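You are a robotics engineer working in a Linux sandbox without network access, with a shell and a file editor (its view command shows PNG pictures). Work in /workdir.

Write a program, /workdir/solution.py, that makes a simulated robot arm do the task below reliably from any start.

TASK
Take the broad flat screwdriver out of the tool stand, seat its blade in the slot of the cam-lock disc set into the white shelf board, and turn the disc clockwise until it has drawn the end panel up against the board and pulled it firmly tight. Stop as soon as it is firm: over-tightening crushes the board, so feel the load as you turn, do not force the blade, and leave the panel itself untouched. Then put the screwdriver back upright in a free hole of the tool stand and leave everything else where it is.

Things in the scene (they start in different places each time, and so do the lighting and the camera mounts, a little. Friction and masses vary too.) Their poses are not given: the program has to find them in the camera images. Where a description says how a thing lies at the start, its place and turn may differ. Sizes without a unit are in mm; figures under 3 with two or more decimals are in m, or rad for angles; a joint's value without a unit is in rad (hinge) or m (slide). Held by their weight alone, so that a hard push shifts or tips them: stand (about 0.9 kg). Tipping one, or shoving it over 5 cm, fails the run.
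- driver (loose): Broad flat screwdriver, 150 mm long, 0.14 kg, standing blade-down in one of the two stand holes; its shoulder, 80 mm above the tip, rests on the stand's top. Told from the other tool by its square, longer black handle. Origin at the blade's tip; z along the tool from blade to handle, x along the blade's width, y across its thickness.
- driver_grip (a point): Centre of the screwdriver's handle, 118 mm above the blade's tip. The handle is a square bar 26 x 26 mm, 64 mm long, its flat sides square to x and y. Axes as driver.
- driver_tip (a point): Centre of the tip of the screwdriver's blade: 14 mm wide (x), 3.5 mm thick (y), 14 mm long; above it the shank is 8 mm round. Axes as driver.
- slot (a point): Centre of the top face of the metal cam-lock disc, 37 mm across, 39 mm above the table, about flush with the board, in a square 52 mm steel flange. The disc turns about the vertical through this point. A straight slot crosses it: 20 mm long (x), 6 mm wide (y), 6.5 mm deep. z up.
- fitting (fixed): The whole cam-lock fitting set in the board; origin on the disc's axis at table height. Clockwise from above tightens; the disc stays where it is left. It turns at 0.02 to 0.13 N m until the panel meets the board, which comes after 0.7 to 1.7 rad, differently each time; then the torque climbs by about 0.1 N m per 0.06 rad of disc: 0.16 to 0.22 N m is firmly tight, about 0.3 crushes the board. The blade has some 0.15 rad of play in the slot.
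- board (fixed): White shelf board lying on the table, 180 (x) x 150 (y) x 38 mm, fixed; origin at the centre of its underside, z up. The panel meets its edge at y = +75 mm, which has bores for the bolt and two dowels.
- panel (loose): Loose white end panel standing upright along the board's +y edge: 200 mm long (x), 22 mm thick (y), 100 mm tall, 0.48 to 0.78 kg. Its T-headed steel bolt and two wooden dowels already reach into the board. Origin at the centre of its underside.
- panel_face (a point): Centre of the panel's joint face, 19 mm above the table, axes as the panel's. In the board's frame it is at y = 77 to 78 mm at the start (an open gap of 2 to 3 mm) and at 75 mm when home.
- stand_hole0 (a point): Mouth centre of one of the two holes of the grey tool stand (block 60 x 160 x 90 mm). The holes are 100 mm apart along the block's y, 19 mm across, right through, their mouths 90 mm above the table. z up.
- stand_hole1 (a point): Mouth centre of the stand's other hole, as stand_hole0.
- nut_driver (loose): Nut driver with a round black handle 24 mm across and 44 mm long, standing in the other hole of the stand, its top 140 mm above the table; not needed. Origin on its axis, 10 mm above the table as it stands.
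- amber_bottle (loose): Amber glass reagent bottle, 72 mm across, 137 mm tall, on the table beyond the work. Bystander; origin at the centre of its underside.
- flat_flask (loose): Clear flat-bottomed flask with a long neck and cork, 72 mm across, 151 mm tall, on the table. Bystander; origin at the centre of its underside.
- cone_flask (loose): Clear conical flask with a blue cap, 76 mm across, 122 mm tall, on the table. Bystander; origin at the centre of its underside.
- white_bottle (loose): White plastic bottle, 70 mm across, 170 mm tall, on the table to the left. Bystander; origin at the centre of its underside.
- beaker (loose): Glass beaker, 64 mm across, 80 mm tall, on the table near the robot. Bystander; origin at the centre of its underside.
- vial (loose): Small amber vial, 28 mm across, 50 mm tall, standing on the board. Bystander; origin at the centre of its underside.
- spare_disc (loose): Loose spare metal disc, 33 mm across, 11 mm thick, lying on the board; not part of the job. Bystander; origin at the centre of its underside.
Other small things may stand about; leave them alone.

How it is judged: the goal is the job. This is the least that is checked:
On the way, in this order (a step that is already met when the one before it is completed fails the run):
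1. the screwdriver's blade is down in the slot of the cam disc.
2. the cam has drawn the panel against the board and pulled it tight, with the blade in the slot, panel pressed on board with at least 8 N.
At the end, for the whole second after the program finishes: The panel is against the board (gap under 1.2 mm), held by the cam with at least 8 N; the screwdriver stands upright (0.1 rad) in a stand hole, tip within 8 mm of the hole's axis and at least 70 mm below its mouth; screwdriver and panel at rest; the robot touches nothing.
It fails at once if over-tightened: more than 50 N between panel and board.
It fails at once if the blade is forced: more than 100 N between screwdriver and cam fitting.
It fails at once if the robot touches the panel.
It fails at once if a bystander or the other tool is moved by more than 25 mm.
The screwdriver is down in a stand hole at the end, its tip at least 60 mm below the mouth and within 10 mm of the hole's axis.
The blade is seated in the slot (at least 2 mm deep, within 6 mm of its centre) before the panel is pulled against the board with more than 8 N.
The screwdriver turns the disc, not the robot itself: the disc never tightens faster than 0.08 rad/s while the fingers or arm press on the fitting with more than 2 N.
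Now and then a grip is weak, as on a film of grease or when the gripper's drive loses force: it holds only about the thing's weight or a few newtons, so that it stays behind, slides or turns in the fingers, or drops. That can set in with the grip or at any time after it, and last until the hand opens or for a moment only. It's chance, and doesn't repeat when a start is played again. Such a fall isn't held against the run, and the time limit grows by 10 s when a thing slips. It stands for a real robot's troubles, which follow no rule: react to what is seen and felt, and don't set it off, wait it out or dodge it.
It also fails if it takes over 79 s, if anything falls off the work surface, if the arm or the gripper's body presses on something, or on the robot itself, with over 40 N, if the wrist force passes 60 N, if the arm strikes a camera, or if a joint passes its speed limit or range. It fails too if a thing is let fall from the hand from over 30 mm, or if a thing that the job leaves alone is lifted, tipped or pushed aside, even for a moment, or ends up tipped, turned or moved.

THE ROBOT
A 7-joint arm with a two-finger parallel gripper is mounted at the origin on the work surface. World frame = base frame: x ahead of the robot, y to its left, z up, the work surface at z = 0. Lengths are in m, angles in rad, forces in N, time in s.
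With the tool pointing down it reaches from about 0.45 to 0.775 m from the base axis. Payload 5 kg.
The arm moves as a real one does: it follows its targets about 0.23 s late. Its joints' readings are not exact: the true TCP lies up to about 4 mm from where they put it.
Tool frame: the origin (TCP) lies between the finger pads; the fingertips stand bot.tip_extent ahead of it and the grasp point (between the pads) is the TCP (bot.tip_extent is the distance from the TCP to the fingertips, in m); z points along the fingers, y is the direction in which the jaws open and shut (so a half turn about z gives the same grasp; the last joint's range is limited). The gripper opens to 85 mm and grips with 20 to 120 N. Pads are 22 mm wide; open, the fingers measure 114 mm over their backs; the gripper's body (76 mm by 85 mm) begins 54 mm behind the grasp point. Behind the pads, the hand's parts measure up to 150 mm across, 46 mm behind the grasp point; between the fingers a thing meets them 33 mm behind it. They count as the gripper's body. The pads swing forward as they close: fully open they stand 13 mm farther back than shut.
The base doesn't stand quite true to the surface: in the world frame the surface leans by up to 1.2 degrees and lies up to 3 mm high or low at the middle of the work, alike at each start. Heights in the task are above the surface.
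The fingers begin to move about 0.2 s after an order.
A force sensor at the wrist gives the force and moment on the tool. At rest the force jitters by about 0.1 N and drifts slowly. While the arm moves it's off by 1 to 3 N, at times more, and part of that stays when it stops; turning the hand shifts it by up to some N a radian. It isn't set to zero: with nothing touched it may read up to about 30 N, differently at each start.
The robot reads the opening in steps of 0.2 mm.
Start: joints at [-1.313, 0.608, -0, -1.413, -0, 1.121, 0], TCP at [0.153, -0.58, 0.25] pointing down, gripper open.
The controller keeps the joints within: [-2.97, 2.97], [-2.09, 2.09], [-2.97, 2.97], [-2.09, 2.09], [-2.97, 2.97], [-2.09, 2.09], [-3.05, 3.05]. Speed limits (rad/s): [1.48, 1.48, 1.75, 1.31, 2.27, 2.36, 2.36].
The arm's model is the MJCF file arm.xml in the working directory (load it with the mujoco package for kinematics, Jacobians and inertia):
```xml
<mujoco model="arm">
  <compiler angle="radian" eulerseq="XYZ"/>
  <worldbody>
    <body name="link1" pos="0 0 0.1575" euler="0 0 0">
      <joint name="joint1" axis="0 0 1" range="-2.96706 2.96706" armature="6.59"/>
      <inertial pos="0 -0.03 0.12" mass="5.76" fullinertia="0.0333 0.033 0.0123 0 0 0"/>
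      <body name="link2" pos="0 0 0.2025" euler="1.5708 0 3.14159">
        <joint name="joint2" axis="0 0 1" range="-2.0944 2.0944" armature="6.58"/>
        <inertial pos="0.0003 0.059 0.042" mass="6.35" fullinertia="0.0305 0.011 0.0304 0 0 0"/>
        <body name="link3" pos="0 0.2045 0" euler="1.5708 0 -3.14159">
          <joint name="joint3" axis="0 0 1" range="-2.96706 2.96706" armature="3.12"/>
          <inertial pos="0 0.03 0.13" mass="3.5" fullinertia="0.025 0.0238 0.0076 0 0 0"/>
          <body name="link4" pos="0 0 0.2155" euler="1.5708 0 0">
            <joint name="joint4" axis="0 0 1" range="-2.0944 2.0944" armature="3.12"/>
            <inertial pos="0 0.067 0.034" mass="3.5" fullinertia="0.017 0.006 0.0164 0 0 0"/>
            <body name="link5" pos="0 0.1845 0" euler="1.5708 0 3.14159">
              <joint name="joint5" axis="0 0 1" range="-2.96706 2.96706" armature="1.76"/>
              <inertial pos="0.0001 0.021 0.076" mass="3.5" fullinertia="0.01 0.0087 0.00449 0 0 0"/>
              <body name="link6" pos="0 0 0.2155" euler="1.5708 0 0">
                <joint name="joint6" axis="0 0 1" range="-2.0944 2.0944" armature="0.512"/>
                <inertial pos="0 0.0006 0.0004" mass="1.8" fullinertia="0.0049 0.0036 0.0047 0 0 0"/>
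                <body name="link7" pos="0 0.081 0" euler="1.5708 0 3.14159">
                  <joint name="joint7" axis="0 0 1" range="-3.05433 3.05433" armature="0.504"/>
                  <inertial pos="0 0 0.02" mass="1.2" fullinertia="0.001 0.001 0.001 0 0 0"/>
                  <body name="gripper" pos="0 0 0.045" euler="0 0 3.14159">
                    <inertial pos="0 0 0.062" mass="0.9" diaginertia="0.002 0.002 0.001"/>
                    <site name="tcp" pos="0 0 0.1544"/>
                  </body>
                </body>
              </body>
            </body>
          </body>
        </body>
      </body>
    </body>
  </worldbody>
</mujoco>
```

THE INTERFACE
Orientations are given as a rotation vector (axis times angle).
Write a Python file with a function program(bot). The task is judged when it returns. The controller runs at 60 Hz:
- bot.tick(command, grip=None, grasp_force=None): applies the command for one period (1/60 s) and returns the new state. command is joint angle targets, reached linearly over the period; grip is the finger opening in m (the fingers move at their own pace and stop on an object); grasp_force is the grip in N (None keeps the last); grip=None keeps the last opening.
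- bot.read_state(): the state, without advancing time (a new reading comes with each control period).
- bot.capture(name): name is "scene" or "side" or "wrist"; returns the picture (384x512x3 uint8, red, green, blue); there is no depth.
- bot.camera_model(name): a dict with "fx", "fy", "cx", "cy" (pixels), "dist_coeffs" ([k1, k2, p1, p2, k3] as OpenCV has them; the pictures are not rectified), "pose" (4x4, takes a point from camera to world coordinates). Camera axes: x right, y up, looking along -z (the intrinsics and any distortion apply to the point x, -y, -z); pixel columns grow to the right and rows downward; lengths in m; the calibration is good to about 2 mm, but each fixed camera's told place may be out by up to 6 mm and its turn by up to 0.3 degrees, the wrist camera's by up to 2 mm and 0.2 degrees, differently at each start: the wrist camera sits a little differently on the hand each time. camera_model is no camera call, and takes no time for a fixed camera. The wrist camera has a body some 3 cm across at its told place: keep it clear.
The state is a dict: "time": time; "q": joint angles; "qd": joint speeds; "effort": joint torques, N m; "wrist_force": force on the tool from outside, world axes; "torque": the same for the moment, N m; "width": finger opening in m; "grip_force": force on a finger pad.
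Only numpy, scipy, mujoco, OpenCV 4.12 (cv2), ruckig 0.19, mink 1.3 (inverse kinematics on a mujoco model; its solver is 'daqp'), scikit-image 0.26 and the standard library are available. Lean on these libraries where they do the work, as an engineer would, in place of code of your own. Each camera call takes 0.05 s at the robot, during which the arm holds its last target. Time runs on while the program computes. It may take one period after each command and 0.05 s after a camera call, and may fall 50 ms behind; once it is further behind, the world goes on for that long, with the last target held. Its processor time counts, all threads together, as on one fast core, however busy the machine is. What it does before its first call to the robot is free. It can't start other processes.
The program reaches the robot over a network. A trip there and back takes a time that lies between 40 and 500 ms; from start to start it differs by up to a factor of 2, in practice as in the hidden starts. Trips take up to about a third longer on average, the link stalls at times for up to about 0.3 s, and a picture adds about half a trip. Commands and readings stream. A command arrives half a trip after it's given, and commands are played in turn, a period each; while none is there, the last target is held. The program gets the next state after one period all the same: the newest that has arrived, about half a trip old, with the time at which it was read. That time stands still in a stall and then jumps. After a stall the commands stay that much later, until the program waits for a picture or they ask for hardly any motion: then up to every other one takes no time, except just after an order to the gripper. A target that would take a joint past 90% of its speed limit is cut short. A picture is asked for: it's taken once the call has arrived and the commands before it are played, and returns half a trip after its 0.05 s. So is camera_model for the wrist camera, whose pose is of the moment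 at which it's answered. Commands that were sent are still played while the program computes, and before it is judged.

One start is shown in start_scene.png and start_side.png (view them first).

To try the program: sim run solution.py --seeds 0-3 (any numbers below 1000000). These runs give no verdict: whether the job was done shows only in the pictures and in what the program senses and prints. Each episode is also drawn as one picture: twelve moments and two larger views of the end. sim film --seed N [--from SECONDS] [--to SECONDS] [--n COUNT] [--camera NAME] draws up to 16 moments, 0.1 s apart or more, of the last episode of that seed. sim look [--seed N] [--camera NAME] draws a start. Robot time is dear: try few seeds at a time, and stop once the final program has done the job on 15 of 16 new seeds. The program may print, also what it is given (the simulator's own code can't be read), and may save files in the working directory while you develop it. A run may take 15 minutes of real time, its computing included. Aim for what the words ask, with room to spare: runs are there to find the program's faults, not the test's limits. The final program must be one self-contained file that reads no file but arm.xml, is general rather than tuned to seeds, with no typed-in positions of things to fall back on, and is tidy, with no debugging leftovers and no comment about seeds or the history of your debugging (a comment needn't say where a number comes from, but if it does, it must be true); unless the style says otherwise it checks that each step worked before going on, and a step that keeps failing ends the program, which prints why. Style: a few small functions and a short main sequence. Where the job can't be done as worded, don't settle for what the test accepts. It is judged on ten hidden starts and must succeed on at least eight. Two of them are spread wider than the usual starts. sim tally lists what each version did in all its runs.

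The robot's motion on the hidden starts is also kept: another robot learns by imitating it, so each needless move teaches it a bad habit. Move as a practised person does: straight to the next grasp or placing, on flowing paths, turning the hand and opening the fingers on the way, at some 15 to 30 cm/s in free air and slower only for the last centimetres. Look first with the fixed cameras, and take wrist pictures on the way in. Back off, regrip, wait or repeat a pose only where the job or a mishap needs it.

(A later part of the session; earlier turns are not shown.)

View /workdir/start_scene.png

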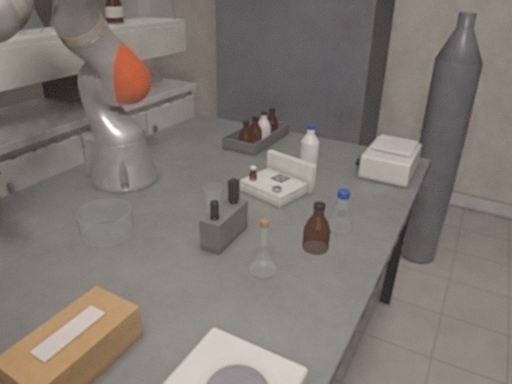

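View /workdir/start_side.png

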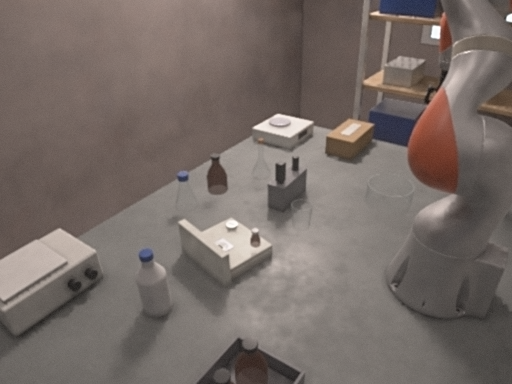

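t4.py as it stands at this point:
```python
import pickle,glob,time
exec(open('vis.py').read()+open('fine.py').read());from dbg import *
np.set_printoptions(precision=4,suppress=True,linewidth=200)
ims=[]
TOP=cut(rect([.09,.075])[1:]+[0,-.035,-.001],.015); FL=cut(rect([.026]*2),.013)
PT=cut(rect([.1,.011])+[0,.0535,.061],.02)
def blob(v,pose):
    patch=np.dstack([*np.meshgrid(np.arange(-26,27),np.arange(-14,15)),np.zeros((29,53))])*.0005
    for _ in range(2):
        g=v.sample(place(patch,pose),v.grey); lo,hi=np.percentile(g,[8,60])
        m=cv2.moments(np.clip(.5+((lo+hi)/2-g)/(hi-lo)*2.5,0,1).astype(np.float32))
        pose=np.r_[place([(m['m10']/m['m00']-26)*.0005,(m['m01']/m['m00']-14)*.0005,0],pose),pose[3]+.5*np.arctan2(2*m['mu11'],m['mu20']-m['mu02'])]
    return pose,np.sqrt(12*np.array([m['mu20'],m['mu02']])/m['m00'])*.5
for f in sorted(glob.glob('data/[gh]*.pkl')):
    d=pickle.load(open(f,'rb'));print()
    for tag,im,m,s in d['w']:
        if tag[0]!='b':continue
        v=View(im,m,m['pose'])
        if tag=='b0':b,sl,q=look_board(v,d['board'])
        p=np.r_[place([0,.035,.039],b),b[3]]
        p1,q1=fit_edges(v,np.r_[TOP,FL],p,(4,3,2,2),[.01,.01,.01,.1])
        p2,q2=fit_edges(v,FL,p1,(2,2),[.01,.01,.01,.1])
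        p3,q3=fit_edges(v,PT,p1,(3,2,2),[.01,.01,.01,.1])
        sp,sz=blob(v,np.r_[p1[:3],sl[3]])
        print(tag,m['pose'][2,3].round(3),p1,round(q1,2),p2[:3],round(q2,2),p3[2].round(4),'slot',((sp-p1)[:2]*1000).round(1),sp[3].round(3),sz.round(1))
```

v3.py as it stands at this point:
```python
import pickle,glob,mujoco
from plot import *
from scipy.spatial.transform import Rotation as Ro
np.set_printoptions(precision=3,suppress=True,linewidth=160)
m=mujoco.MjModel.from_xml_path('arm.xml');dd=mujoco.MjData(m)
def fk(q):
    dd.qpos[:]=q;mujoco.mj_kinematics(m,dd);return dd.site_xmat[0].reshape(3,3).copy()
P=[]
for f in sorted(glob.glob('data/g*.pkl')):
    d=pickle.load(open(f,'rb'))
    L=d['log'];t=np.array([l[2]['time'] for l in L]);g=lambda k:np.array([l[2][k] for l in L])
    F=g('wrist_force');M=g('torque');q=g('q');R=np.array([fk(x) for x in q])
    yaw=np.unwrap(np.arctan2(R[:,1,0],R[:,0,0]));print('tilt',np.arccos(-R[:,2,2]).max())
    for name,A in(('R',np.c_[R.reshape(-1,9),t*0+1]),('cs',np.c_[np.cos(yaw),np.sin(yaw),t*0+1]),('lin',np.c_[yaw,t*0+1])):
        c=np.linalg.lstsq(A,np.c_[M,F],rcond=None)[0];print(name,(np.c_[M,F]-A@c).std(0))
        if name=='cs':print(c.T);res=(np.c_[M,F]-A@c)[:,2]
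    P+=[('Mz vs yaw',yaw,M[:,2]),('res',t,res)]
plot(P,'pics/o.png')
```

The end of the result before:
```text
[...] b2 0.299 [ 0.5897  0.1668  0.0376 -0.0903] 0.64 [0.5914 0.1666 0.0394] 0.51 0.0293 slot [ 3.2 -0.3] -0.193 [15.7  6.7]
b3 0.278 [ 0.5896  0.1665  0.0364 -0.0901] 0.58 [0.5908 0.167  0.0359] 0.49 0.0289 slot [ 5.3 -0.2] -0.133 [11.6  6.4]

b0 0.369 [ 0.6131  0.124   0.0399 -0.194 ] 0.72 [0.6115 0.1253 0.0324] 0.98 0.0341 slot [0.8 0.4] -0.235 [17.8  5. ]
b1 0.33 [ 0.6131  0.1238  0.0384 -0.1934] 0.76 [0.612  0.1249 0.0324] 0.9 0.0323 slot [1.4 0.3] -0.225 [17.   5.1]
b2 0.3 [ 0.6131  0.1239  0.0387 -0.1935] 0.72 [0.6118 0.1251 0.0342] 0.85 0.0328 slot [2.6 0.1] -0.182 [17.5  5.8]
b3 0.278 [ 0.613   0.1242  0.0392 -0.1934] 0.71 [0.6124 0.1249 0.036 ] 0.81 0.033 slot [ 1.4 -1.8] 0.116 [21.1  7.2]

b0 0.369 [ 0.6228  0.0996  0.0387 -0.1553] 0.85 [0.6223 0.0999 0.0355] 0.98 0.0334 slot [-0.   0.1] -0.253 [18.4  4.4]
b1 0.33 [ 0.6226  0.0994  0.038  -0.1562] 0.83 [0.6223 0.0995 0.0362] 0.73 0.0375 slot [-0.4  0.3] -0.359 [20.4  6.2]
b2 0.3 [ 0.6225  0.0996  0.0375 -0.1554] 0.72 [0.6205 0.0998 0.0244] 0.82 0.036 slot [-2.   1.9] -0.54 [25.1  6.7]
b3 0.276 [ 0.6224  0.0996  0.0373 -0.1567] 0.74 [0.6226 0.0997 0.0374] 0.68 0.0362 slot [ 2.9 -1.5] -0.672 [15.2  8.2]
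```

```bash
cd /workdir; sed -i 's/        v=View(im,m,m\[.pose.\])$/&; v.rgb=(im\/255.)**2.2*400; v.grey=v.rgb.mean(2).astype(np.float32)/' t4.py; python t4.py
```

```text

b0 0.374 [ 0.5971  0.0699  0.0394 -0.342 ] 0.77 [0.5981 0.0708 0.037 ] 0.93 0.0325 slot [0.1 1.5] -0.348 [18.4  5.6]
b1 0.239 [ 0.5948  0.0735  0.0398 -0.3364] 0.82 [0.5974 0.0731 0.0372] 0.75 0.0323 slot [-0.6  0.7] -0.349 [18.8  5.8]
b2 0.324 [ 0.5968  0.069   0.0391 -0.3442] 0.77 [0.5974 0.0702 0.038 ] 0.97 0.0353 slot [0.5 1.9] -0.349 [19.1  5.7]

b0 0.374 [0.5969 0.2936 0.034  0.3108] 0.98 [0.5967 0.2938 0.0346] 1.0 0.0276 slot [-0.5  0.1] 0.226 [18.7  5.8]
b1 0.191 [0.5952 0.2963 0.034  0.3187] 0.84 [0.5949 0.2965 0.0334] 0.81 0.0345 slot [-1.  -0.3] 0.219 [17.6  5.7]
b2 0.324 [0.5958 0.2927 0.0339 0.3103] 0.93 [0.5954 0.2934 0.0351] 0.97 0.0267 slot [-0.3  0.6] 0.225 [19.3  5.8]

b0 0.374 [0.569  0.1317 0.0376 0.0549] 0.9 [0.5676 0.1321 0.042 ] 0.72 0.0323 slot [-0.8  0.6] 0.02 [19.   5.5]
b1 0.189 [0.5675 0.1329 0.037  0.0585] 0.77 [0.5672 0.1328 0.037 ] 0.87 0.0359 slot [-1.2  0.2] 0.026 [19.   5.6]
b2 0.324 [0.5684 0.1316 0.038  0.0582] 0.91 [0.5684 0.1318 0.0375] 0.98 0.0339 slot [-0.3  0.8] 0.019 [19.1  5.5]

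b0 0.374 [ 0.4458  0.0084  0.0392 -0.291 ] 0.88 [0.4461 0.0091 0.0382] 1.0 0.0298 slot [0.4 1.1] -0.384 [19.7  5.6]
b1 0.231 [ 0.4441  0.0114  0.0393 -0.2889] 0.76 [0.4438 0.0117 0.0395] 1.0 0.0294 slot [-0.1  0.5] -0.377 [19.7  5.7]
b2 0.324 [ 0.4454  0.0067  0.0388 -0.2912] 0.79 [0.4456 0.0081 0.0393] 1.0 0.0319 slot [0.5 1.7] -0.384 [19.9  5.5]

b0 0.369 [ 0.6794  0.0574  0.0359 -0.2977] 0.91 [0.68   0.0572 0.0363] 0.99 0.03 slot [ 0.6 -0.3] -0.341 [19.3  5.5]
b1 0.328 [ 0.6794  0.0572  0.0354 -0.2974] 0.86 [0.68   0.057  0.0356] 0.94 0.0281 slot [-0.7  0.8] -0.478 [22.7  6.4]
b2 0.298 [ 0.6793  0.0574  0.0356 -0.2973] 0.71 [0.6799 0.0573 0.0348] 0.86 0.0359 slot [ 2.1 -0.7] -0.419 [17.1  6.9]
b3 0.285 [ 0.6792  0.0574  0.0355 -0.2971] 0.69 [0.6798 0.0573 0.0349] 0.82 0.0286 slot [ 3.3 -1. ] -0.461 [14.2  7.2]

b0 0.369 [ 0.5896  0.1669  0.0379 -0.0916] 0.74 [0.5906 0.1674 0.0336] 0.88 0.027 slot [1.1 0. ] -0.194 [19.   5.5]
b1 0.329 [ 0.5895  0.1668  0.0371 -0.0907] 0.74 [0.5908 0.1671 0.0349] 0.69 0.0272 slot [-0.4  1.1] -0.373 [22.2  7.1]
b2 0.299 [ 0.5894  0.1669  0.0372 -0.0903] 0.71 [0.5913 0.1668 0.0381] 0.75 0.0269 slot [2.6 0. ] -0.26 [17.2  7.2]
b3 0.278 [ 0.5893  0.1669  0.037  -0.0902] 0.63 [0.5909 0.1669 0.0366] 0.62 0.027 slot [ 4.3 -0.2] -0.284 [18.   6.8]

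b0 0.369 [ 0.613   0.1241  0.0394 -0.194 ] 0.83 [0.6117 0.1251 0.0337] 1.0 0.0312 slot [0.9 0.3] -0.236 [18.6  5.7]
b1 0.33 [ 0.6131  0.1239  0.0379 -0.1938] 0.82 [0.6123 0.1248 0.0336] 0.97 0.0299 slot [1.1 0.3] -0.242 [18.6  5.8]
b2 0.3 [ 0.613   0.1241  0.0386 -0.1937] 0.71 [0.6123 0.1249 0.0355] 0.86 0.0313 slot [1.4 0.2] -0.19 [19.6  6.2]
b3 0.278 [ 0.6129  0.1243  0.0388 -0.1937] 0.71 [0.6126 0.1247 0.0369] 0.81 0.0302 slot [ 0.1 -1.9] 0.07 [23.   7.4]

b0 0.369 [ 0.6225  0.0997  0.0374 -0.156 ] 0.9 [0.6224 0.0997 0.0365] 1.0 0.0309 slot [0.1 0.2] -0.252 [19.  5.]
b1 0.33 [ 0.6223  0.0994  0.0368 -0.156 ] 0.85 [0.6225 0.0994 0.0372] 0.72 0.0295 slot [-1.7  1.5] -0.465 [23.6  7.4]
b2 0.3 [ 0.6222  0.0995  0.0363 -0.1549] 0.73 [0.6222 0.0995 0.0356] 0.71 0.0292 slot [-2.9  2.8] -0.542 [25.4  7.2]
b3 0.276 [ 0.6222  0.0995  0.0364 -0.1563] 0.73 [0.6226 0.0995 0.0378] 0.7 0.0284 slot [ 2.5 -1.2] -0.717 [16.8  8.5]
```

```bash
cd /workdir; cat > v3.py <<'E'
import pickle,glob,mujoco,numpy as np
np.set_printoptions(precision=3,suppress=True,linewidth=160)
m=mujoco.MjModel.from_xml_path('arm.xml');dd=mujoco.MjData(m)
def fk(q):
    dd.qpos[:]=q;mujoco.mj_kinematics(m,dd);return dd.site_xmat[0].reshape(3,3).copy()
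for f in sorted(glob.glob('data/[gh]*.pkl')):
    d=pickle.load(open(f,'rb'))
    L=d['log'];t=np.array([l[2]['time'] for l in L]);g=lambda k:np.array([l[2][k] for l in L])
    F=g('wrist_force');M=g('torque');q=g('q');R=np.array([fk(x) for x in q])
    yaw=np.unwrap(np.arctan2(R[:,1,0],R[:,0,0]));ok=(np.arccos(-R[:,2,2].clip(-1,1))<.01)&(t<16)&((t<6.2)|(t>7.3))
    A=np.c_[np.cos(yaw),np.sin(yaw),t*0+1][ok]
    c=np.linalg.lstsq(A,M[ok],rcond=None)[0]
    print(yaw[ok].min().round(2),yaw[ok].max().round(2),'F',F[:10].mean(0),'Mz',c[:,2],(M[ok]-A@c).std(0),'Mx',c[:,0],'My',c[:,1])
E
python v3.py
```

```text
-1.31 3.14 F [  8.053  15.612 -26.18 ] Mz [-0.033 -0.149  0.015] [0.026 0.017 0.006] Mx [-0.231 -0.12   0.468] My [ 0.136 -0.223 -0.254]
-1.31 3.51 F [  2.364 -14.757  -6.747] Mz [-0.212 -0.091  0.011] [0.025 0.017 0.006] Mx [ 0.021 -0.11  -0.078] My [ 0.119  0.036 -0.002]
-1.31 3.26 F [ 7.383 -0.135  0.553] Mz [ 0.007 -0.058  0.   ] [0.019 0.015 0.007] Mx [-0.006 -0.002 -0.014] My [ 0.013  0.005 -0.085]
-1.31 3.04 F [ -0.509  -5.753 -22.398] Mz [-0.006 -0.085  0.001] [0.021 0.013 0.007] Mx [0.331 0.034 0.037] My [-0.022  0.337 -0.002]
-1.31 0.04 F [-18.215  -1.452  -5.534] Mz [-0.109 -0.167  0.011] [0.02  0.014 0.006] Mx [ 0.091  0.038 -0.107] My [-0.139  0.034  0.6  ]
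-1.31 0.31 F [-8.277 20.788  2.349] Mz [-0.686  0.368 -0.031] [0.029 0.014 0.007] Mx [-0.014 -0.083  0.548] My [ 0.046 -0.059  0.285]
-1.31 0.45 F [  4.374 -14.569   1.664] Mz [-0.181  0.093  0.005] [0.025 0.014 0.007] Mx [ 0.092 -0.012 -0.405] My [-0.071  0.038 -0.037]
-1.31 -0.1 F [  3.621 -18.427  -3.553] Mz [0.314 0.738 0.03 ] [0.027 0.016 0.008] Mx [-0.158  0.09  -1.132] My [-0.143 -0.078 -0.144]
```

```bash
cd /workdir; cat > a_head.py <<'E'
"""Tighten a cam-lock fitting with the flat screwdriver, then put the tool back in its stand.

A pose is (x, y, z, yaw, pitch, roll) with z up. The hand's frame is the TCP frame turned so
that z points up the arm and x towards the wrist camera.
"""
from itertools import product

import cv2
import mink
import mujoco
import numpy as np
from ruckig import InputParameter, Ruckig, Trajectory
from scipy.optimize import least_squares
from scipy.spatial.transform import Rotation

cv2.setNumThreads(1)

DT = 1 / 60
FLIP = np.diag([1.0, -1, -1, 1])  # TCP frame <-> hand frame

STAND = [((0, 0, 0.045), (0.03, 0.08, 0.045))]  # boxes: centre, half sizes
BOARD = [((0, 0, 0.019), (0.09, 0.075, 0.019)), ((0, 0.0885, 0.05), (0.1, 0.011, 0.05))]
SLOT_ON_BOARD = (0, 0.035, 0.039)
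SLOT_DEPTH = 0.0065
HOLE_Y = 0.05
LENGTH, SHOULDER, HELD_AT = 0.150, 0.080, 0.126  # along the screwdriver, from its tip
CARRY_Z = 0.165  # of the tip: clears the nut driver, the panel and the vial

OPEN, GRIP_FORCE = 0.055, 60.0
FIRM, TORQUE_SLOPE = 0.19, 0.1 / 0.06


class Failure(Exception):
    """A step that cannot be completed; ends the program."""


# ---------------------------------------------------------------- geometry

def pose_of(position, yaw=0.0):
    return np.r_[position, yaw, 0, 0]


def matrix(pose):
    frame = np.eye(4)
    frame[:3, :3] = Rotation.from_euler("ZYX", pose[3:]).as_matrix()
    frame[:3, 3] = pose[:3]
    return frame


def from_matrix(frame):
    return np.r_[frame[:3, 3], Rotation.from_matrix(frame[:3, :3]).as_euler("ZYX")]


def place(points, pose):
    frame = matrix(pose)
    return np.asarray(points) @ frame[:3, :3].T + frame[:3, 3]


def moved(pose, x=0.0, y=0.0, z=0.0, yaw=0.0):
    """The pose shifted along its own heading and the vertical, and turned."""
    return pose + pose_of(place([x, y, z], pose_of([0, 0, 0], pose[3])), yaw)


def nearest(angle, period, near):
    return near + (angle - near + period / 2) % period - period / 2


def lattice(nx, ny, cell):
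    x, y = np.meshgrid(np.arange(-nx, nx + 1), np.arange(-ny, ny + 1))
    return np.dstack([x, y, 0 * x]) * cell


def rectangle(hx, hy):
    """The four edges of a level rectangle, counter-clockwise from the +y edge."""
    corners = np.array([[hx, hy, 0], [-hx, hy, 0], [-hx, -hy, 0], [hx, -hy, 0]])
    return np.stack([corners, np.roll(corners, -1, axis=0)], axis=1)


def cut(edges, length):
    """The edges in pieces of about this length."""
    runs = [np.linspace(a, b, max(1, round(np.linalg.norm(b - a) / length)) + 1) for a, b in edges]
    return np.concatenate([np.stack([p[:-1], p[1:]], axis=1) for p in runs])


class View:
    """A picture and the camera that took it."""

    def __init__(self, picture, model, frame):
        self.frame, self.eye = frame, frame[:3, 3]
        self.focal = np.array([model["fx"], model["fy"]])
        self.centre = np.array([model["cx"], model["cy"]])
        self.dist = np.asarray(model["dist_coeffs"], float)
        self.rgb = picture.astype(np.float32)
        self.linear = 400 * (self.rgb / 255) ** 2.2  # blur shifts edges unless gamma is undone
        self.log = np.log(self.rgb.mean(axis=2) + 15)

    def project(self, points):
        p = (points - self.eye) @ self.frame[:3, :3]
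        xy = p[..., :2] * [-1, 1] / p[..., 2:]
        r2 = np.minimum((xy * xy).sum(axis=-1, keepdims=True), 1.5)
        k1, k2, _, _, k3 = self.dist
        return xy * (1 + r2 * (k1 + r2 * (k2 + r2 * k3))) * self.focal + self.centre

    def sample(self, image, points):
        return pixels(image, self.project(points))

    def at_height(self, point, z):
        """The point on the same line of sight at height z."""
        return self.eye + (point - self.eye) * (z - self.eye[2]) / (point[2] - self.eye[2])


def pixels(image, uv):
    return cv2.remap(image, uv.astype(np.float32), None, cv2.INTER_LINEAR,
                     borderMode=cv2.BORDER_REPLICATE)


E
cat > b_fixed.py <<'E'
# ---------------------------------------------------------------- fixed cameras

CELL, MARGIN = 0.005, 28
TABLE = lattice(84, 140, CELL) + [0.55, 0, 0]  # all that the arm can reach ahead of it
YAWS = np.radians(np.arange(-180, 180, 6))


def shifted(image, offset):
    col, row = np.rint(offset[:2] / CELL).astype(int) + MARGIN
    return image[row:row + image.shape[0] - 2 * MARGIN, col:col + image.shape[1] - 2 * MARGIN]


def hidden(points, eye, boxes):
    """Which points lie behind one of the boxes."""
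    out = np.zeros(points.shape[:-1], bool)
    for centre, half in boxes:
        t = [(centre + side * (np.array(half) - 1e-4) - points) / (eye - points) for side in (-1, 1)]
        enter, leave = np.minimum(*t).max(axis=-1), np.maximum(*t).min(axis=-1)
        out |= (enter < leave) & (leave > 0)
    return out


def outline_scores(view, boxes, yaws):
    """How well the boxes' level edges match the picture, for each yaw and place on the table."""
    edges = np.concatenate([rectangle(*half[:2]) + centre + [0, 0, side * half[2]]
                            for (centre, half), side in product(boxes, (-1, 1))])
    points = np.linspace(edges[:, 0], edges[:, 1], 9, axis=1)[:, 1:-1]
    slopes = {}
    for z in set(points[:, 0, 2]):
        gy, gx = np.gradient(cv2.GaussianBlur(view.sample(view.log, TABLE + [0, 0, z]), (0, 0), 1))
        slopes[z] = np.array([gx, gy]) / np.sqrt(gx * gx + gy * gy + 0.02 ** 2)
    scores, eye = [], view.eye - TABLE.mean(axis=(0, 1))
    for yaw in yaws:
        turn = Rotation.from_euler("z", yaw).as_matrix()
        total = weights = 0
        for edge, seen in zip(points @ turn.T, ~hidden(points, eye @ turn, boxes)):
            if seen.sum() >= 4:
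                dx, dy, _ = (edge[-1] - edge[0]).tolist()
                gx, gy = slopes[edge[0, 2]]
                across = (gx * dy - gy * dx) / (dx * dx + dy * dy) ** 0.5
                weight = (dx * dx + dy * dy) ** 0.25
                total += weight * (sum(shifted(across, p) for p in edge[seen]) / int(seen.sum())) ** 2
                weights += weight
        scores.append(total / weights)
    return np.array(scores)


def handle_scores(view, top):
    """How much each place looks like a black handle standing in the stand up to `top`."""
    aside = np.cross(TABLE - view.eye, [0, 0, 1])
    aside *= 0.022 / np.linalg.norm(aside, axis=2, keepdims=True)

    def shade(z, side=0):
        return view.sample(view.log, TABLE + [0, 0, z] + side * aside)

    bar = [np.minimum(shade(z, 1), shade(z, -1)) - shade(z) for z in np.linspace(0.108, top - 0.006, 4)]
    cap = shade(top + 0.015) - shade(top - 0.003)
    return np.clip(bar, -0.2, 0.4).mean(axis=0) + 0.5 * np.clip(cap, 0, 0.4)


def stand_scores(view):
    scores = np.tile(outline_scores(view, STAND, YAWS[:len(YAWS) // 2]), (2, 1, 1))
    driver, nut_driver = handle_scores(view, 0.16), handle_scores(view, 0.14)
    for score, yaw in zip(scores, YAWS):
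        hole = place([0, HOLE_Y, 0], pose_of([0, 0, 0], yaw))
        score += 0.7 * (shifted(driver, hole) + shifted(nut_driver, -hole))
    return scores


def best_pose(scores_by_view):
    """The pose on which the views agree best, allowing each camera a cell of error."""
    total = np.mean([[cv2.GaussianBlur(cv2.dilate(s, np.ones((3, 3))), (0, 0), 0.8) for s in scores]
                     for scores in scores_by_view], axis=0)
    k, row, col = np.unravel_index(total.argmax(), total.shape)
    return pose_of(TABLE[row + MARGIN, col + MARGIN], YAWS[k]), total.max()


def fixed_views(bot):
    models = {name: bot.camera_model(name) for name in ("scene", "side")}
    return [View(bot.capture(name), model, np.array(model["pose"])) for name, model in models.items()]


def survey(bot):
    """Rough poses of the stand (screwdriver in its +y hole) and of the board."""
    for _ in range(2):
        views = fixed_views(bot)
        stand, stand_score = best_pose([stand_scores(view) for view in views])
        board, board_score = best_pose([outline_scores(view, BOARD, YAWS) for view in views])
        if stand_score > 0.7 and board_score > 0.3:
            return stand, board
    raise Failure("the fixed cameras do not show the stand and the board")


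E
cat > c_wrist.py <<'E'
# ---------------------------------------------------------------- wrist camera

def match_rectangle(view, half, guess, turns, reach, cell):
    """Best pose of a level rectangle near the guess, its score, and the score at each turn."""
    half, r = np.array(half) / cell, round(reach / cell)
    nx, ny = np.ceil(half).astype(int) + r + 2
    smooth = cv2.GaussianBlur(view.rgb, (0, 0), 0.6)
    found = []
    for turn in turns:
        pose = moved(guess, yaw=turn)
        flat = view.sample(smooth, place(lattice(nx, ny, cell), pose))
        score = 0
        for axis in (0, 1):
            along = np.eye(2, dtype=int)[1 - axis]
            g = cv2.blur(cv2.Sobel(flat, -1, 1 - axis, axis) / (8000 * cell), 1 + 4 * along)
            g /= np.sqrt((g * g).mean(axis=2, keepdims=True) + 9)
            g = cv2.blur(g, 1 + 2 * int(0.8 * half[1 - axis]) * along)
            g = np.sqrt(cv2.GaussianBlur(np.sqrt((g * g).mean(axis=2)), (0, 0), 0.0006 / cell))
            for side in (-1, 1):
                middle = [nx, ny] + side * half * (1 - along)
                score += cv2.getRectSubPix(g, (2 * r + 1, 2 * r + 1), middle.tolist()) / 4
        _, best, _, at = cv2.minMaxLoc(score)
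        found.append((best, moved(pose, *(np.array(at) - r) * cell)))
    best, pose = max(found, key=lambda f: f[0])
    return pose, best, np.array([f[0] for f in found])


def fit_edges(view, edges, guess, reaches, spread):
    """Refine a pose so that the model's edges lie on the picture's; also the share that do."""
    pose, middles = guess, edges.mean(axis=1)
    for reach in reaches:
        a, b = view.project(place(edges, pose)).transpose(1, 0, 2)
        normal = (b - a) @ [[0, -1], [1, 0]] / np.linalg.norm(b - a, axis=1, keepdims=True)
        steps = np.arange(-reach - 1, reach + 1.1, 0.5)
        profile = np.mean([pixels(view.linear, p[:, None] + normal[:, None] * steps[:, None])
                           for p in np.linspace(a, b, 9)[1:-1]], axis=0)
        slope = np.linalg.norm(profile[:, 2:] - profile[:, :-2], axis=2)
        peak = (slope * np.exp(-0.5 * (steps[1:-1] / reach) ** 2))[:, 1:-1].argmax(axis=1)
        left, top, right = (slope[np.arange(len(peak)), peak + k] for k in range(3))
        offset = steps[peak + 2] + np.clip((right - left) / np.maximum(8 * top - 4 * (left + right), 1e-6), -0.5, 0.5)
        seen = view.project(place(middles, pose)) + normal * offset[:, None]
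        weight = np.clip((top - 2) / 10, 0, 1)

        def miss(p):
            return ((view.project(place(middles, p)) - seen) * normal).sum(axis=1)

        pose = least_squares(lambda p: np.r_[weight * miss(p), 0.3 * (p - guess) / spread], pose,
                             loss="cauchy", f_scale=0.15 * reach, x_scale=spread, max_nfev=8).x
    view.dbg = getattr(view, 'dbg', []) + [(view.project(place(edges, pose)), seen, weight)]
    return pose, np.mean(weight * (abs(miss(pose)) < 0.8))


def find_handle(view, guess, reach):
    """Pose of the handle's square top near the guess, and how square (not round) it is."""
    half = (0.0125, 0.0125)
    top, score, by_turn = match_rectangle(view, half, guess, np.arange(-8, 8) * np.pi / 32, reach, 0.0008)
    top, _, _ = match_rectangle(view, half, top, np.linspace(-0.08, 0.08, 9), 0.002, 0.0003)
    return top, score, score - by_turn.min()


def slot_blob(view, slot):
    """Centre and direction of the black slot near the guess, and whether it has the slot's size."""
    patch = lattice(26, 14, 0.0005)
    for _ in range(3):
        shade = view.sample(view.linear, place(patch, slot)).mean(axis=2)
        black, metal = np.percentile(shade, [8, 50])
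        m = cv2.moments(np.clip(1.75 - 2.5 * (shade - black) / (metal - black + 1e-3), 0, 1).astype(np.float32))
        centre = (np.array([m["m10"], m["m01"]]) / m["m00"] - [26, 14]) * 0.0005
        slot = moved(slot, *centre, yaw=0.5 * np.arctan2(2 * m["mu11"], m["mu20"] - m["mu02"]))
    length, width = 0.0005 * np.sqrt(12 * np.array([m["mu20"], m["mu02"]]) / m["m00"])
    return slot, 0.0165 < length < 0.022 and 0.004 < width < 0.0072


def find_slot(view, board):
    """Pose of the slot, its height taken from the size of the board and the flange."""
    guess = pose_of(place(SLOT_ON_BOARD, board), board[3])
    top, _, _ = match_rectangle(view, (0.026, 0.026), guess, np.linspace(-0.2, 0.2, 9), 0.03, 0.001)
    edges = cut(np.r_[rectangle(0.09, 0.075)[1:] + [0, 0, 0.038] - SLOT_ON_BOARD, rectangle(0.026, 0.026)], 0.013)
    top, share = fit_edges(view, edges, top, (7, 4, 2, 2), np.array([0.01, 0.01, 0.01, 0.1, 0.01, 0.01]))
    slot, _, _ = match_rectangle(view, (0.0095, 0.0028), pose_of(top[:3], top[3]), np.arange(-8, 8) * np.pi / 16, 0.002, 0.0005)
    slot, ok = slot_blob(view, slot)
    print('board', top, share, slot, ok)
    return slot if ok and share > 0.4 else None


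E
cat > d_arm.py <<'E'
# ---------------------------------------------------------------- arm

def progress(length, speed):
    """Share of a move done at each tick, and the tick at which it starts to slow down."""
    request, path = InputParameter(1), Trajectory(1)
    request.current_position, request.target_position = [0.0], [length]
    request.max_velocity, request.max_acceleration, request.max_jerk = [speed], [0.7], [4.0]
    Ruckig(1).calculate(request, path)
    states = np.array([path.at_time(t) for t in np.arange(DT, path.duration + DT, DT)])[:, :, 0]
    return states[:, 0] / length, int(np.argmax(states[:, 2] < -1e-6))


class Arm:
    """Moves the work frame: the hand, or the screwdriver's tip while it is held."""

    LEAD = 0.14  # s; targets are sent this far ahead to cancel the servos' sluggishness

    def __init__(self, bot):
        self.bot, self.state = bot, bot.read_state()
        model = mujoco.MjModel.from_xml_path("arm.xml")
        self.sent, self.read = mink.Configuration(model, self.state["q"]), mink.Configuration(model)
        self.tasks = [mink.FrameTask("tcp", "site", 1.0, 0.5), mink.PostureTask(model, [0, 0, 0.3, 0, 0, 0, 0])]
        self.tasks[1].set_target(np.zeros(7))
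        self.camera = bot.camera_model("wrist")
        self.mount = np.linalg.inv(self.hand()) @ self.camera["pose"]
        self.tool = np.zeros(6)
        self.target = self.pose()
        self.free, self.zero = [], np.zeros((3, 6))

    def hand(self):
        self.read.update(self.state["q"])
        return self.read.get_transform_frame_to_world("tcp", "site").as_matrix() @ FLIP

    def pose(self):
        return from_matrix(self.hand() @ matrix(self.tool))

    def hold(self, tool):
        """Make the work frame this pose in the hand."""
        self.target = from_matrix(matrix(self.target) @ np.linalg.inv(matrix(self.tool)) @ matrix(tool))
        self.tool = tool

    def step(self, pose, **gripper):
        self.target = pose
        self.tasks[0].set_target(mink.SE3.from_matrix(matrix(pose) @ np.linalg.inv(matrix(self.tool)) @ FLIP))
        for _ in range(2):
            self.sent.integrate_inplace(mink.solve_ik(self.sent, self.tasks, 1.0, "daqp", damping=1e-6), 1.0)
        self.state = self.bot.tick(self.sent.q, **gripper)

    def move(self, *poses, speed=0.28, free=True, **gripper):
        """Pass the poses in one flowing move: each leg starts as the one before slows down."""
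        path, start, here = np.tile(self.target, (1, 1)), 0, self.target
        for pose in poses:
            leg = pose - here
            share, slowing = progress(max(np.linalg.norm(leg[:3]), 0.2 * np.linalg.norm(leg[3:]), 1e-4), speed)
            start = max(start, len(path) - len(share))
            path = np.pad(path, ((0, start + len(share) + 1 - len(path)), (0, 0)), mode="edge")
            path[start + 1:] += share[:, None] * leg
            start, here = start + slowing, pose
        for pose in path + self.LEAD * np.diff(path, axis=0, append=path[-1:]) / DT:
            self.step(pose, **gripper)
            if free:
                self.note_free()

    def settle(self):
        for _ in range(60):
            if np.abs((self.pose() - self.target) * [1, 1, 1, 0.1, 0.1, 0.1]).max() < 0.0006:
                break
            self.step(self.target)

    def look(self):
        self.settle()
        picture = self.bot.capture("wrist")
        self.state = self.bot.read_state()
        return View(picture, self.camera, self.hand() @ self.mount)

    # The wrist sensor's offset is a sinusoid of the hand's yaw, learned while nothing is touched.
    def reading(self):
        cos, sin = self.hand()[:2, 0]
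        return np.r_[cos, sin, 1, self.state["wrist_force"], self.state["torque"]]

    def note_free(self):
        self.free.append(self.reading())

    def tare(self):
        """Fit the sensor's offset, and make it exact for the present, unloaded pose."""
        data = np.array(self.free)
        ridge = np.array([[0, 0, 0.3]])
        self.zero[:, :5] = np.linalg.lstsq(np.r_[data[:, :3], np.eye(3)[:2]], np.r_[data[:, 3:8], np.zeros((2, 5))], rcond=None)[0]
        self.zero[:, 5] = np.linalg.lstsq(np.r_[data[:, :3], ridge], np.r_[data[:, 8], 0], rcond=None)[0]
        now = data[-8:].mean(axis=0)
        self.zero[2, :5] += (now[3:] - now[:3] @ self.zero)[:5]

    def load(self):
        """Force and moment on the tool, in world axes."""
        now = self.reading()
        return now[3:] - now[:3] @ self.zero

    def wait(self, seconds, **gripper):
        """Stay put; returns the mean load of the last few ticks."""
        loads = []
        for _ in range(round(seconds / DT)):
            self.step(self.target, **gripper)
            loads.append(self.load())
        return np.mean(loads[-8:], axis=0)


E
cat > e_task.py <<'E'
# ---------------------------------------------------------------- the job

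def close_hand(arm):
    for _ in range(90):
        arm.step(arm.target, grip=0.0, grasp_force=GRIP_FORCE)
        if arm.state["grip_force"] > 0.7 * GRIP_FORCE:
            break
    arm.wait(0.05)
    return abs(arm.state["width"] - 0.026) < 0.0015


def triangulate(*sightings):
    rays = [(view.eye, (p - view.eye) / np.linalg.norm(p - view.eye)) for view, p in sightings]
    across = [np.eye(3) - np.outer(d, d) for _, d in rays]
    return np.linalg.solve(sum(across), sum(a @ eye for a, (eye, _) in zip(across, rays)))


def pick_up(arm, stand):
    guess = pose_of(place([0, HOLE_Y, 0.159], stand), nearest(stand[3], np.pi, 0))
    arm.move(moved(guess, x=-0.015, z=0.085), grip=OPEN)
    above = arm.look()
    top, score, square = find_handle(above, guess, 0.03)
    print('handle', top, score, square)
    grasp = moved(top, z=HELD_AT - LENGTH + 0.001)
    arm.move(moved(grasp, z=0.05), grasp)
    near = arm.look()
    top2, score, square = find_handle(near, top, 0.008)
    p = triangulate((above, top[:3]), (near, top2[:3]))
    print('near', top2, score, square, 'tri', p)
    print(close_hand(arm), arm.state['width'])
    home = pose_of(p - [0, 0, LENGTH - 0.001], arm.target[3])
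    arm.hold(from_matrix(np.linalg.inv(arm.hand()) @ matrix(home)) * [1, 0, 1, 0, 0, 0])
    print('tool', arm.tool)
    return arm.target


def press(arm, floor, force=4.0):
    """Creep down until the tip meets something or reaches `floor`; True if it met something."""
    while True:
        z = arm.pose()[2]
        if arm.load()[2] > force:
            arm.step(np.r_[arm.target[:2], z, arm.target[3:]])
            return True
        if z < floor + 0.0003:
            return False
        arm.step(np.r_[arm.target[:2], max(arm.target[2] - 0.02 * DT, z - 0.0018, floor), arm.target[3:]])


def tighten(arm):
    start, torque, z0 = arm.target[3], 0.0, arm.target[2]
    t0 = arm.state['time']
    while arm.state['time'] < t0 + 25:
        load, now = arm.load(), arm.pose()
        torque += 0.25 * (load[5] - torque)
        side = np.array([load[4], -load[3]]) / -0.28
        turned = start - now[3]
        if torque > FIRM - 0.005 or turned > 2.3:
            break
        lead = max((0.23 - torque) / TORQUE_SLOPE, 0.6 - turned)
        pose = arm.target.copy()
        pose[3] = max(pose[3] - 0.6 * DT, now[3] - lead)
        pose[:2] += np.clip(0.0006 * side, -0.003, 0.003) * DT
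        pose[2] += np.clip(0.00006 * (load[2] - 7), -0.002, 0.002) * DT
        arm.step(pose)
    arm.step(np.r_[arm.target[:3], now[3], 0, 0])
    peak = arm.wait(0.4)
    arm.move(moved(arm.target, yaw=0.12), free=False)
    rest = arm.wait(0.4)
    print('turned', turned, 'peak', peak, 'rest', rest, 'dz', arm.target[2] - z0)


def program(bot):
    arm = Arm(bot)
    stand, board = survey(bot)
    home = pick_up(arm, stand)
    guess = pose_of(place(SLOT_ON_BOARD, board), board[3])
    look = moved(guess, y=-0.05, z=0.09)
    arm.move(np.r_[home[:2], CARRY_Z, home[3:]], np.r_[look[:2], CARRY_Z, look[3:]], look)
    slot = find_slot(arm.look(), board)
    slot[3] = nearest(slot[3], np.pi, 0)
    arm.move(moved(slot, x=-0.015, z=0.04))
    slot, ok = slot_blob(arm.look(), slot)
    print('slot', slot, ok)
    arm.move(moved(slot, z=0.015), moved(slot, z=0.004), speed=0.1)
    for _ in range(14):
        arm.step(arm.target)
        arm.note_free()
    arm.tare()
    hit = press(arm, slot[2] - 0.012)
    depth = slot[2] - arm.pose()[2]
    print('depth', hit, depth)
    if depth > 0.003:
        tighten(arm)
    up = np.r_[arm.target[:2], CARRY_Z, arm.target[3:]]
    arm.move(up, np.r_[home[:2], CARRY_Z, home[3:]], moved(home, z=SHOULDER + 0.04))
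    arm.look()
    arm.move(moved(home, z=SHOULDER + 0.002))
    for _ in range(14):
        arm.step(arm.target)
        arm.note_free()
    arm.tare()
    if press(arm, home[2] + SHOULDER - 0.002):
        print('blocked')
        return
    arm.move(moved(home, z=0.001), speed=0.15)
    arm.settle()
    arm.wait(0.5, grip=OPEN)
    arm.move(moved(home, z=0.08))
    arm.look()
E
cat > z_dev.py <<'E'


import pickle, time, traceback
_program = program
def program(bot):
    np.set_printoptions(precision=4, suppress=True, linewidth=200)
    D = {'log': [], 'w': [], 'f': []}
    step, look, fv = Arm.step, Arm.look, fixed_views
    def s(self, pose, **k):
        step(self, pose, **k); D['log'].append((self.target, self.tool, self.state, self.zero.copy()))
    def l(self, *a, **k):
        v = look(self, *a, **k)
        D['w'].append(dict(im=v.rgb.astype(np.uint8), m=self.camera, frame=v.frame, hand=self.hand(), tool=self.tool, state=self.state, mount=self.mount, target=self.target)); return v
    def f(b):
        vs = fv(b); D['f'].append([(v.rgb.astype(np.uint8), b.camera_model(n)) for v, n in zip(vs, ('scene', 'side'))]); return vs
    Arm.step, Arm.look = s, l; globals()['fixed_views'] = f
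    name = f'data/r{int(time.time()*1000) % 10**9}.pkl'; print(name)
    try: _program(bot)
    except Exception: print(traceback.format_exc())
    pickle.dump(D, open(name, 'wb'))
E
cat > mk.sh <<'E'
cat a_head.py b_fixed.py c_wrist.py d_arm.py e_task.py > solution.py; cat solution.py z_dev.py > dev.py
E
sh mk.sh; sim run dev.py --seeds 4-7
```

```text
seed 4: ran (1.6 s)
  peaks (forces smoothed over 0.04 s; joint_speed as a share of its limit): {'wrist_N': 0.03, 'joint_speed': 0.0}
  printed:
    data/r215545285.pkl
    Traceback (most recent call last):
      File "/workdir/dev.py", line 527, in program
        try: _program(bot)
             ~~~~~~~~^^^^^
      File "/workdir/dev.py", line 474, in program
        stand, board = survey(bot)
                       ~~~~~~^^^^^
      File "/workdir/dev.py", line 203, in survey
        stand, stand_score = best_pose([stand_scores(view) for view in views])
                                        ~~~~~~~~~~~~^^^^^^
      File "/workdir/dev.py", line 178, in stand_scores
        scores = np.tile(outline_scores(view, STAND, YAWS[:len(YAWS) // 2]), (2, 1, 1))
                         ~~~~~~~~~~~~~~^^^^^^^^^^^^^^^^^^^^^^^^^^^^^^^^^^^^
      File "/workdir/dev.py", line 155, in outline_scores
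        gx, gy = slopes[edge[0, 2]]
                 ~~~~~~^^^^^^^^^^^^
    KeyError: np.float64(0.08999999999999998)
seed 5: ran (1.59 s)
  peaks (forces smoothed over 0.04 s; joint_speed as a share of its limit): {'wrist_N': 0.03, 'joint_speed': 0.0}
  printed:
    data/r215545287.pkl
    Traceback (most recent call last):
      File "/workdir/dev.py", line 527, in program
        try: _program(bot)
             ~~~~~~~~^^^^^
      File "/workdir/dev.py", line 474, in program
        stand, board = survey(bot)
                       ~~~~~~^^^^^
      File "/workdir/dev.py", line 203, in survey
        stand, stand_score = best_pose([stand_scores(view) for view in views])
                                        ~~~~~~~~~~~~^^^^^^
      File "/workdir/dev.py", line 178, in stand_scores
        scores = np.tile(outline_scores(view, STAND, YAWS[:len(YAWS) // 2]), (2, 1, 1))
                         ~~~~~~~~~~~~~~^^^^^^^^^^^^^^^^^^^^^^^^^^^^^^^^^^^^
      File "/workdir/dev.py", line 155, in outline_scores
        gx, gy = slopes[edge[0, 2]]
                 ~~~~~~^^^^^^^^^^^^
    KeyError: np.float64(0.08999999999999998)
seed 6: ran (1.58 s)
  peaks (forces smoothed over 0.04 s; joint_speed as a share of its limit): {'wrist_N': 0.03, 'joint_speed': 0.0}
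  printed:
    data/r215545762.pkl
    Traceback (most recent call last):
      File "/workdir/dev.py", line 527, in program
        try: _program(bot)
             ~~~~~~~~^^^^^
      File "/workdir/dev.py", line 474, in program
        stand, board = survey(bot)
                       ~~~~~~^^^^^
      File "/workdir/dev.py", line 203, in survey
        stand, stand_score = best_pose([stand_scores(view) for view in views])
                                        ~~~~~~~~~~~~^^^^^^
      File "/workdir/dev.py", line 178, in stand_scores
        scores = np.tile(outline_scores(view, STAND, YAWS[:len(YAWS) // 2]), (2, 1, 1))
                         ~~~~~~~~~~~~~~^^^^^^^^^^^^^^^^^^^^^^^^^^^^^^^^^^^^
      File "/workdir/dev.py", line 155, in outline_scores
        gx, gy = slopes[edge[0, 2]]
                 ~~~~~~^^^^^^^^^^^^
    KeyError: np.float64(0.08999999999999998)
seed 7: ran (1.62 s)
  peaks (forces smoothed over 0.04 s; joint_speed as a share of its limit): {'wrist_N': 0.03, 'joint_speed': 0.0}
  printed:
    data/r215545288.pkl
    Traceback (most recent call last):
      File "/workdir/dev.py", line 527, in program
        try: _program(bot)
             ~~~~~~~~^^^^^
      File "/workdir/dev.py", line 474, in program
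        stand, board = survey(bot)
                       ~~~~~~^^^^^
      File "/workdir/dev.py", line 203, in survey
        stand, stand_score = best_pose([stand_scores(view) for view in views])
                                        ~~~~~~~~~~~~^^^^^^
      File "/workdir/dev.py", line 178, in stand_scores
        scores = np.tile(outline_scores(view, STAND, YAWS[:len(YAWS) // 2]), (2, 1, 1))
                         ~~~~~~~~~~~~~~^^^^^^^^^^^^^^^^^^^^^^^^^^^^^^^^^^^^
      File "/workdir/dev.py", line 155, in outline_scores
        gx, gy = slopes[edge[0, 2]]
                 ~~~~~~^^^^^^^^^^^^
    KeyError: np.float64(0.08999999999999998)
4 run
```

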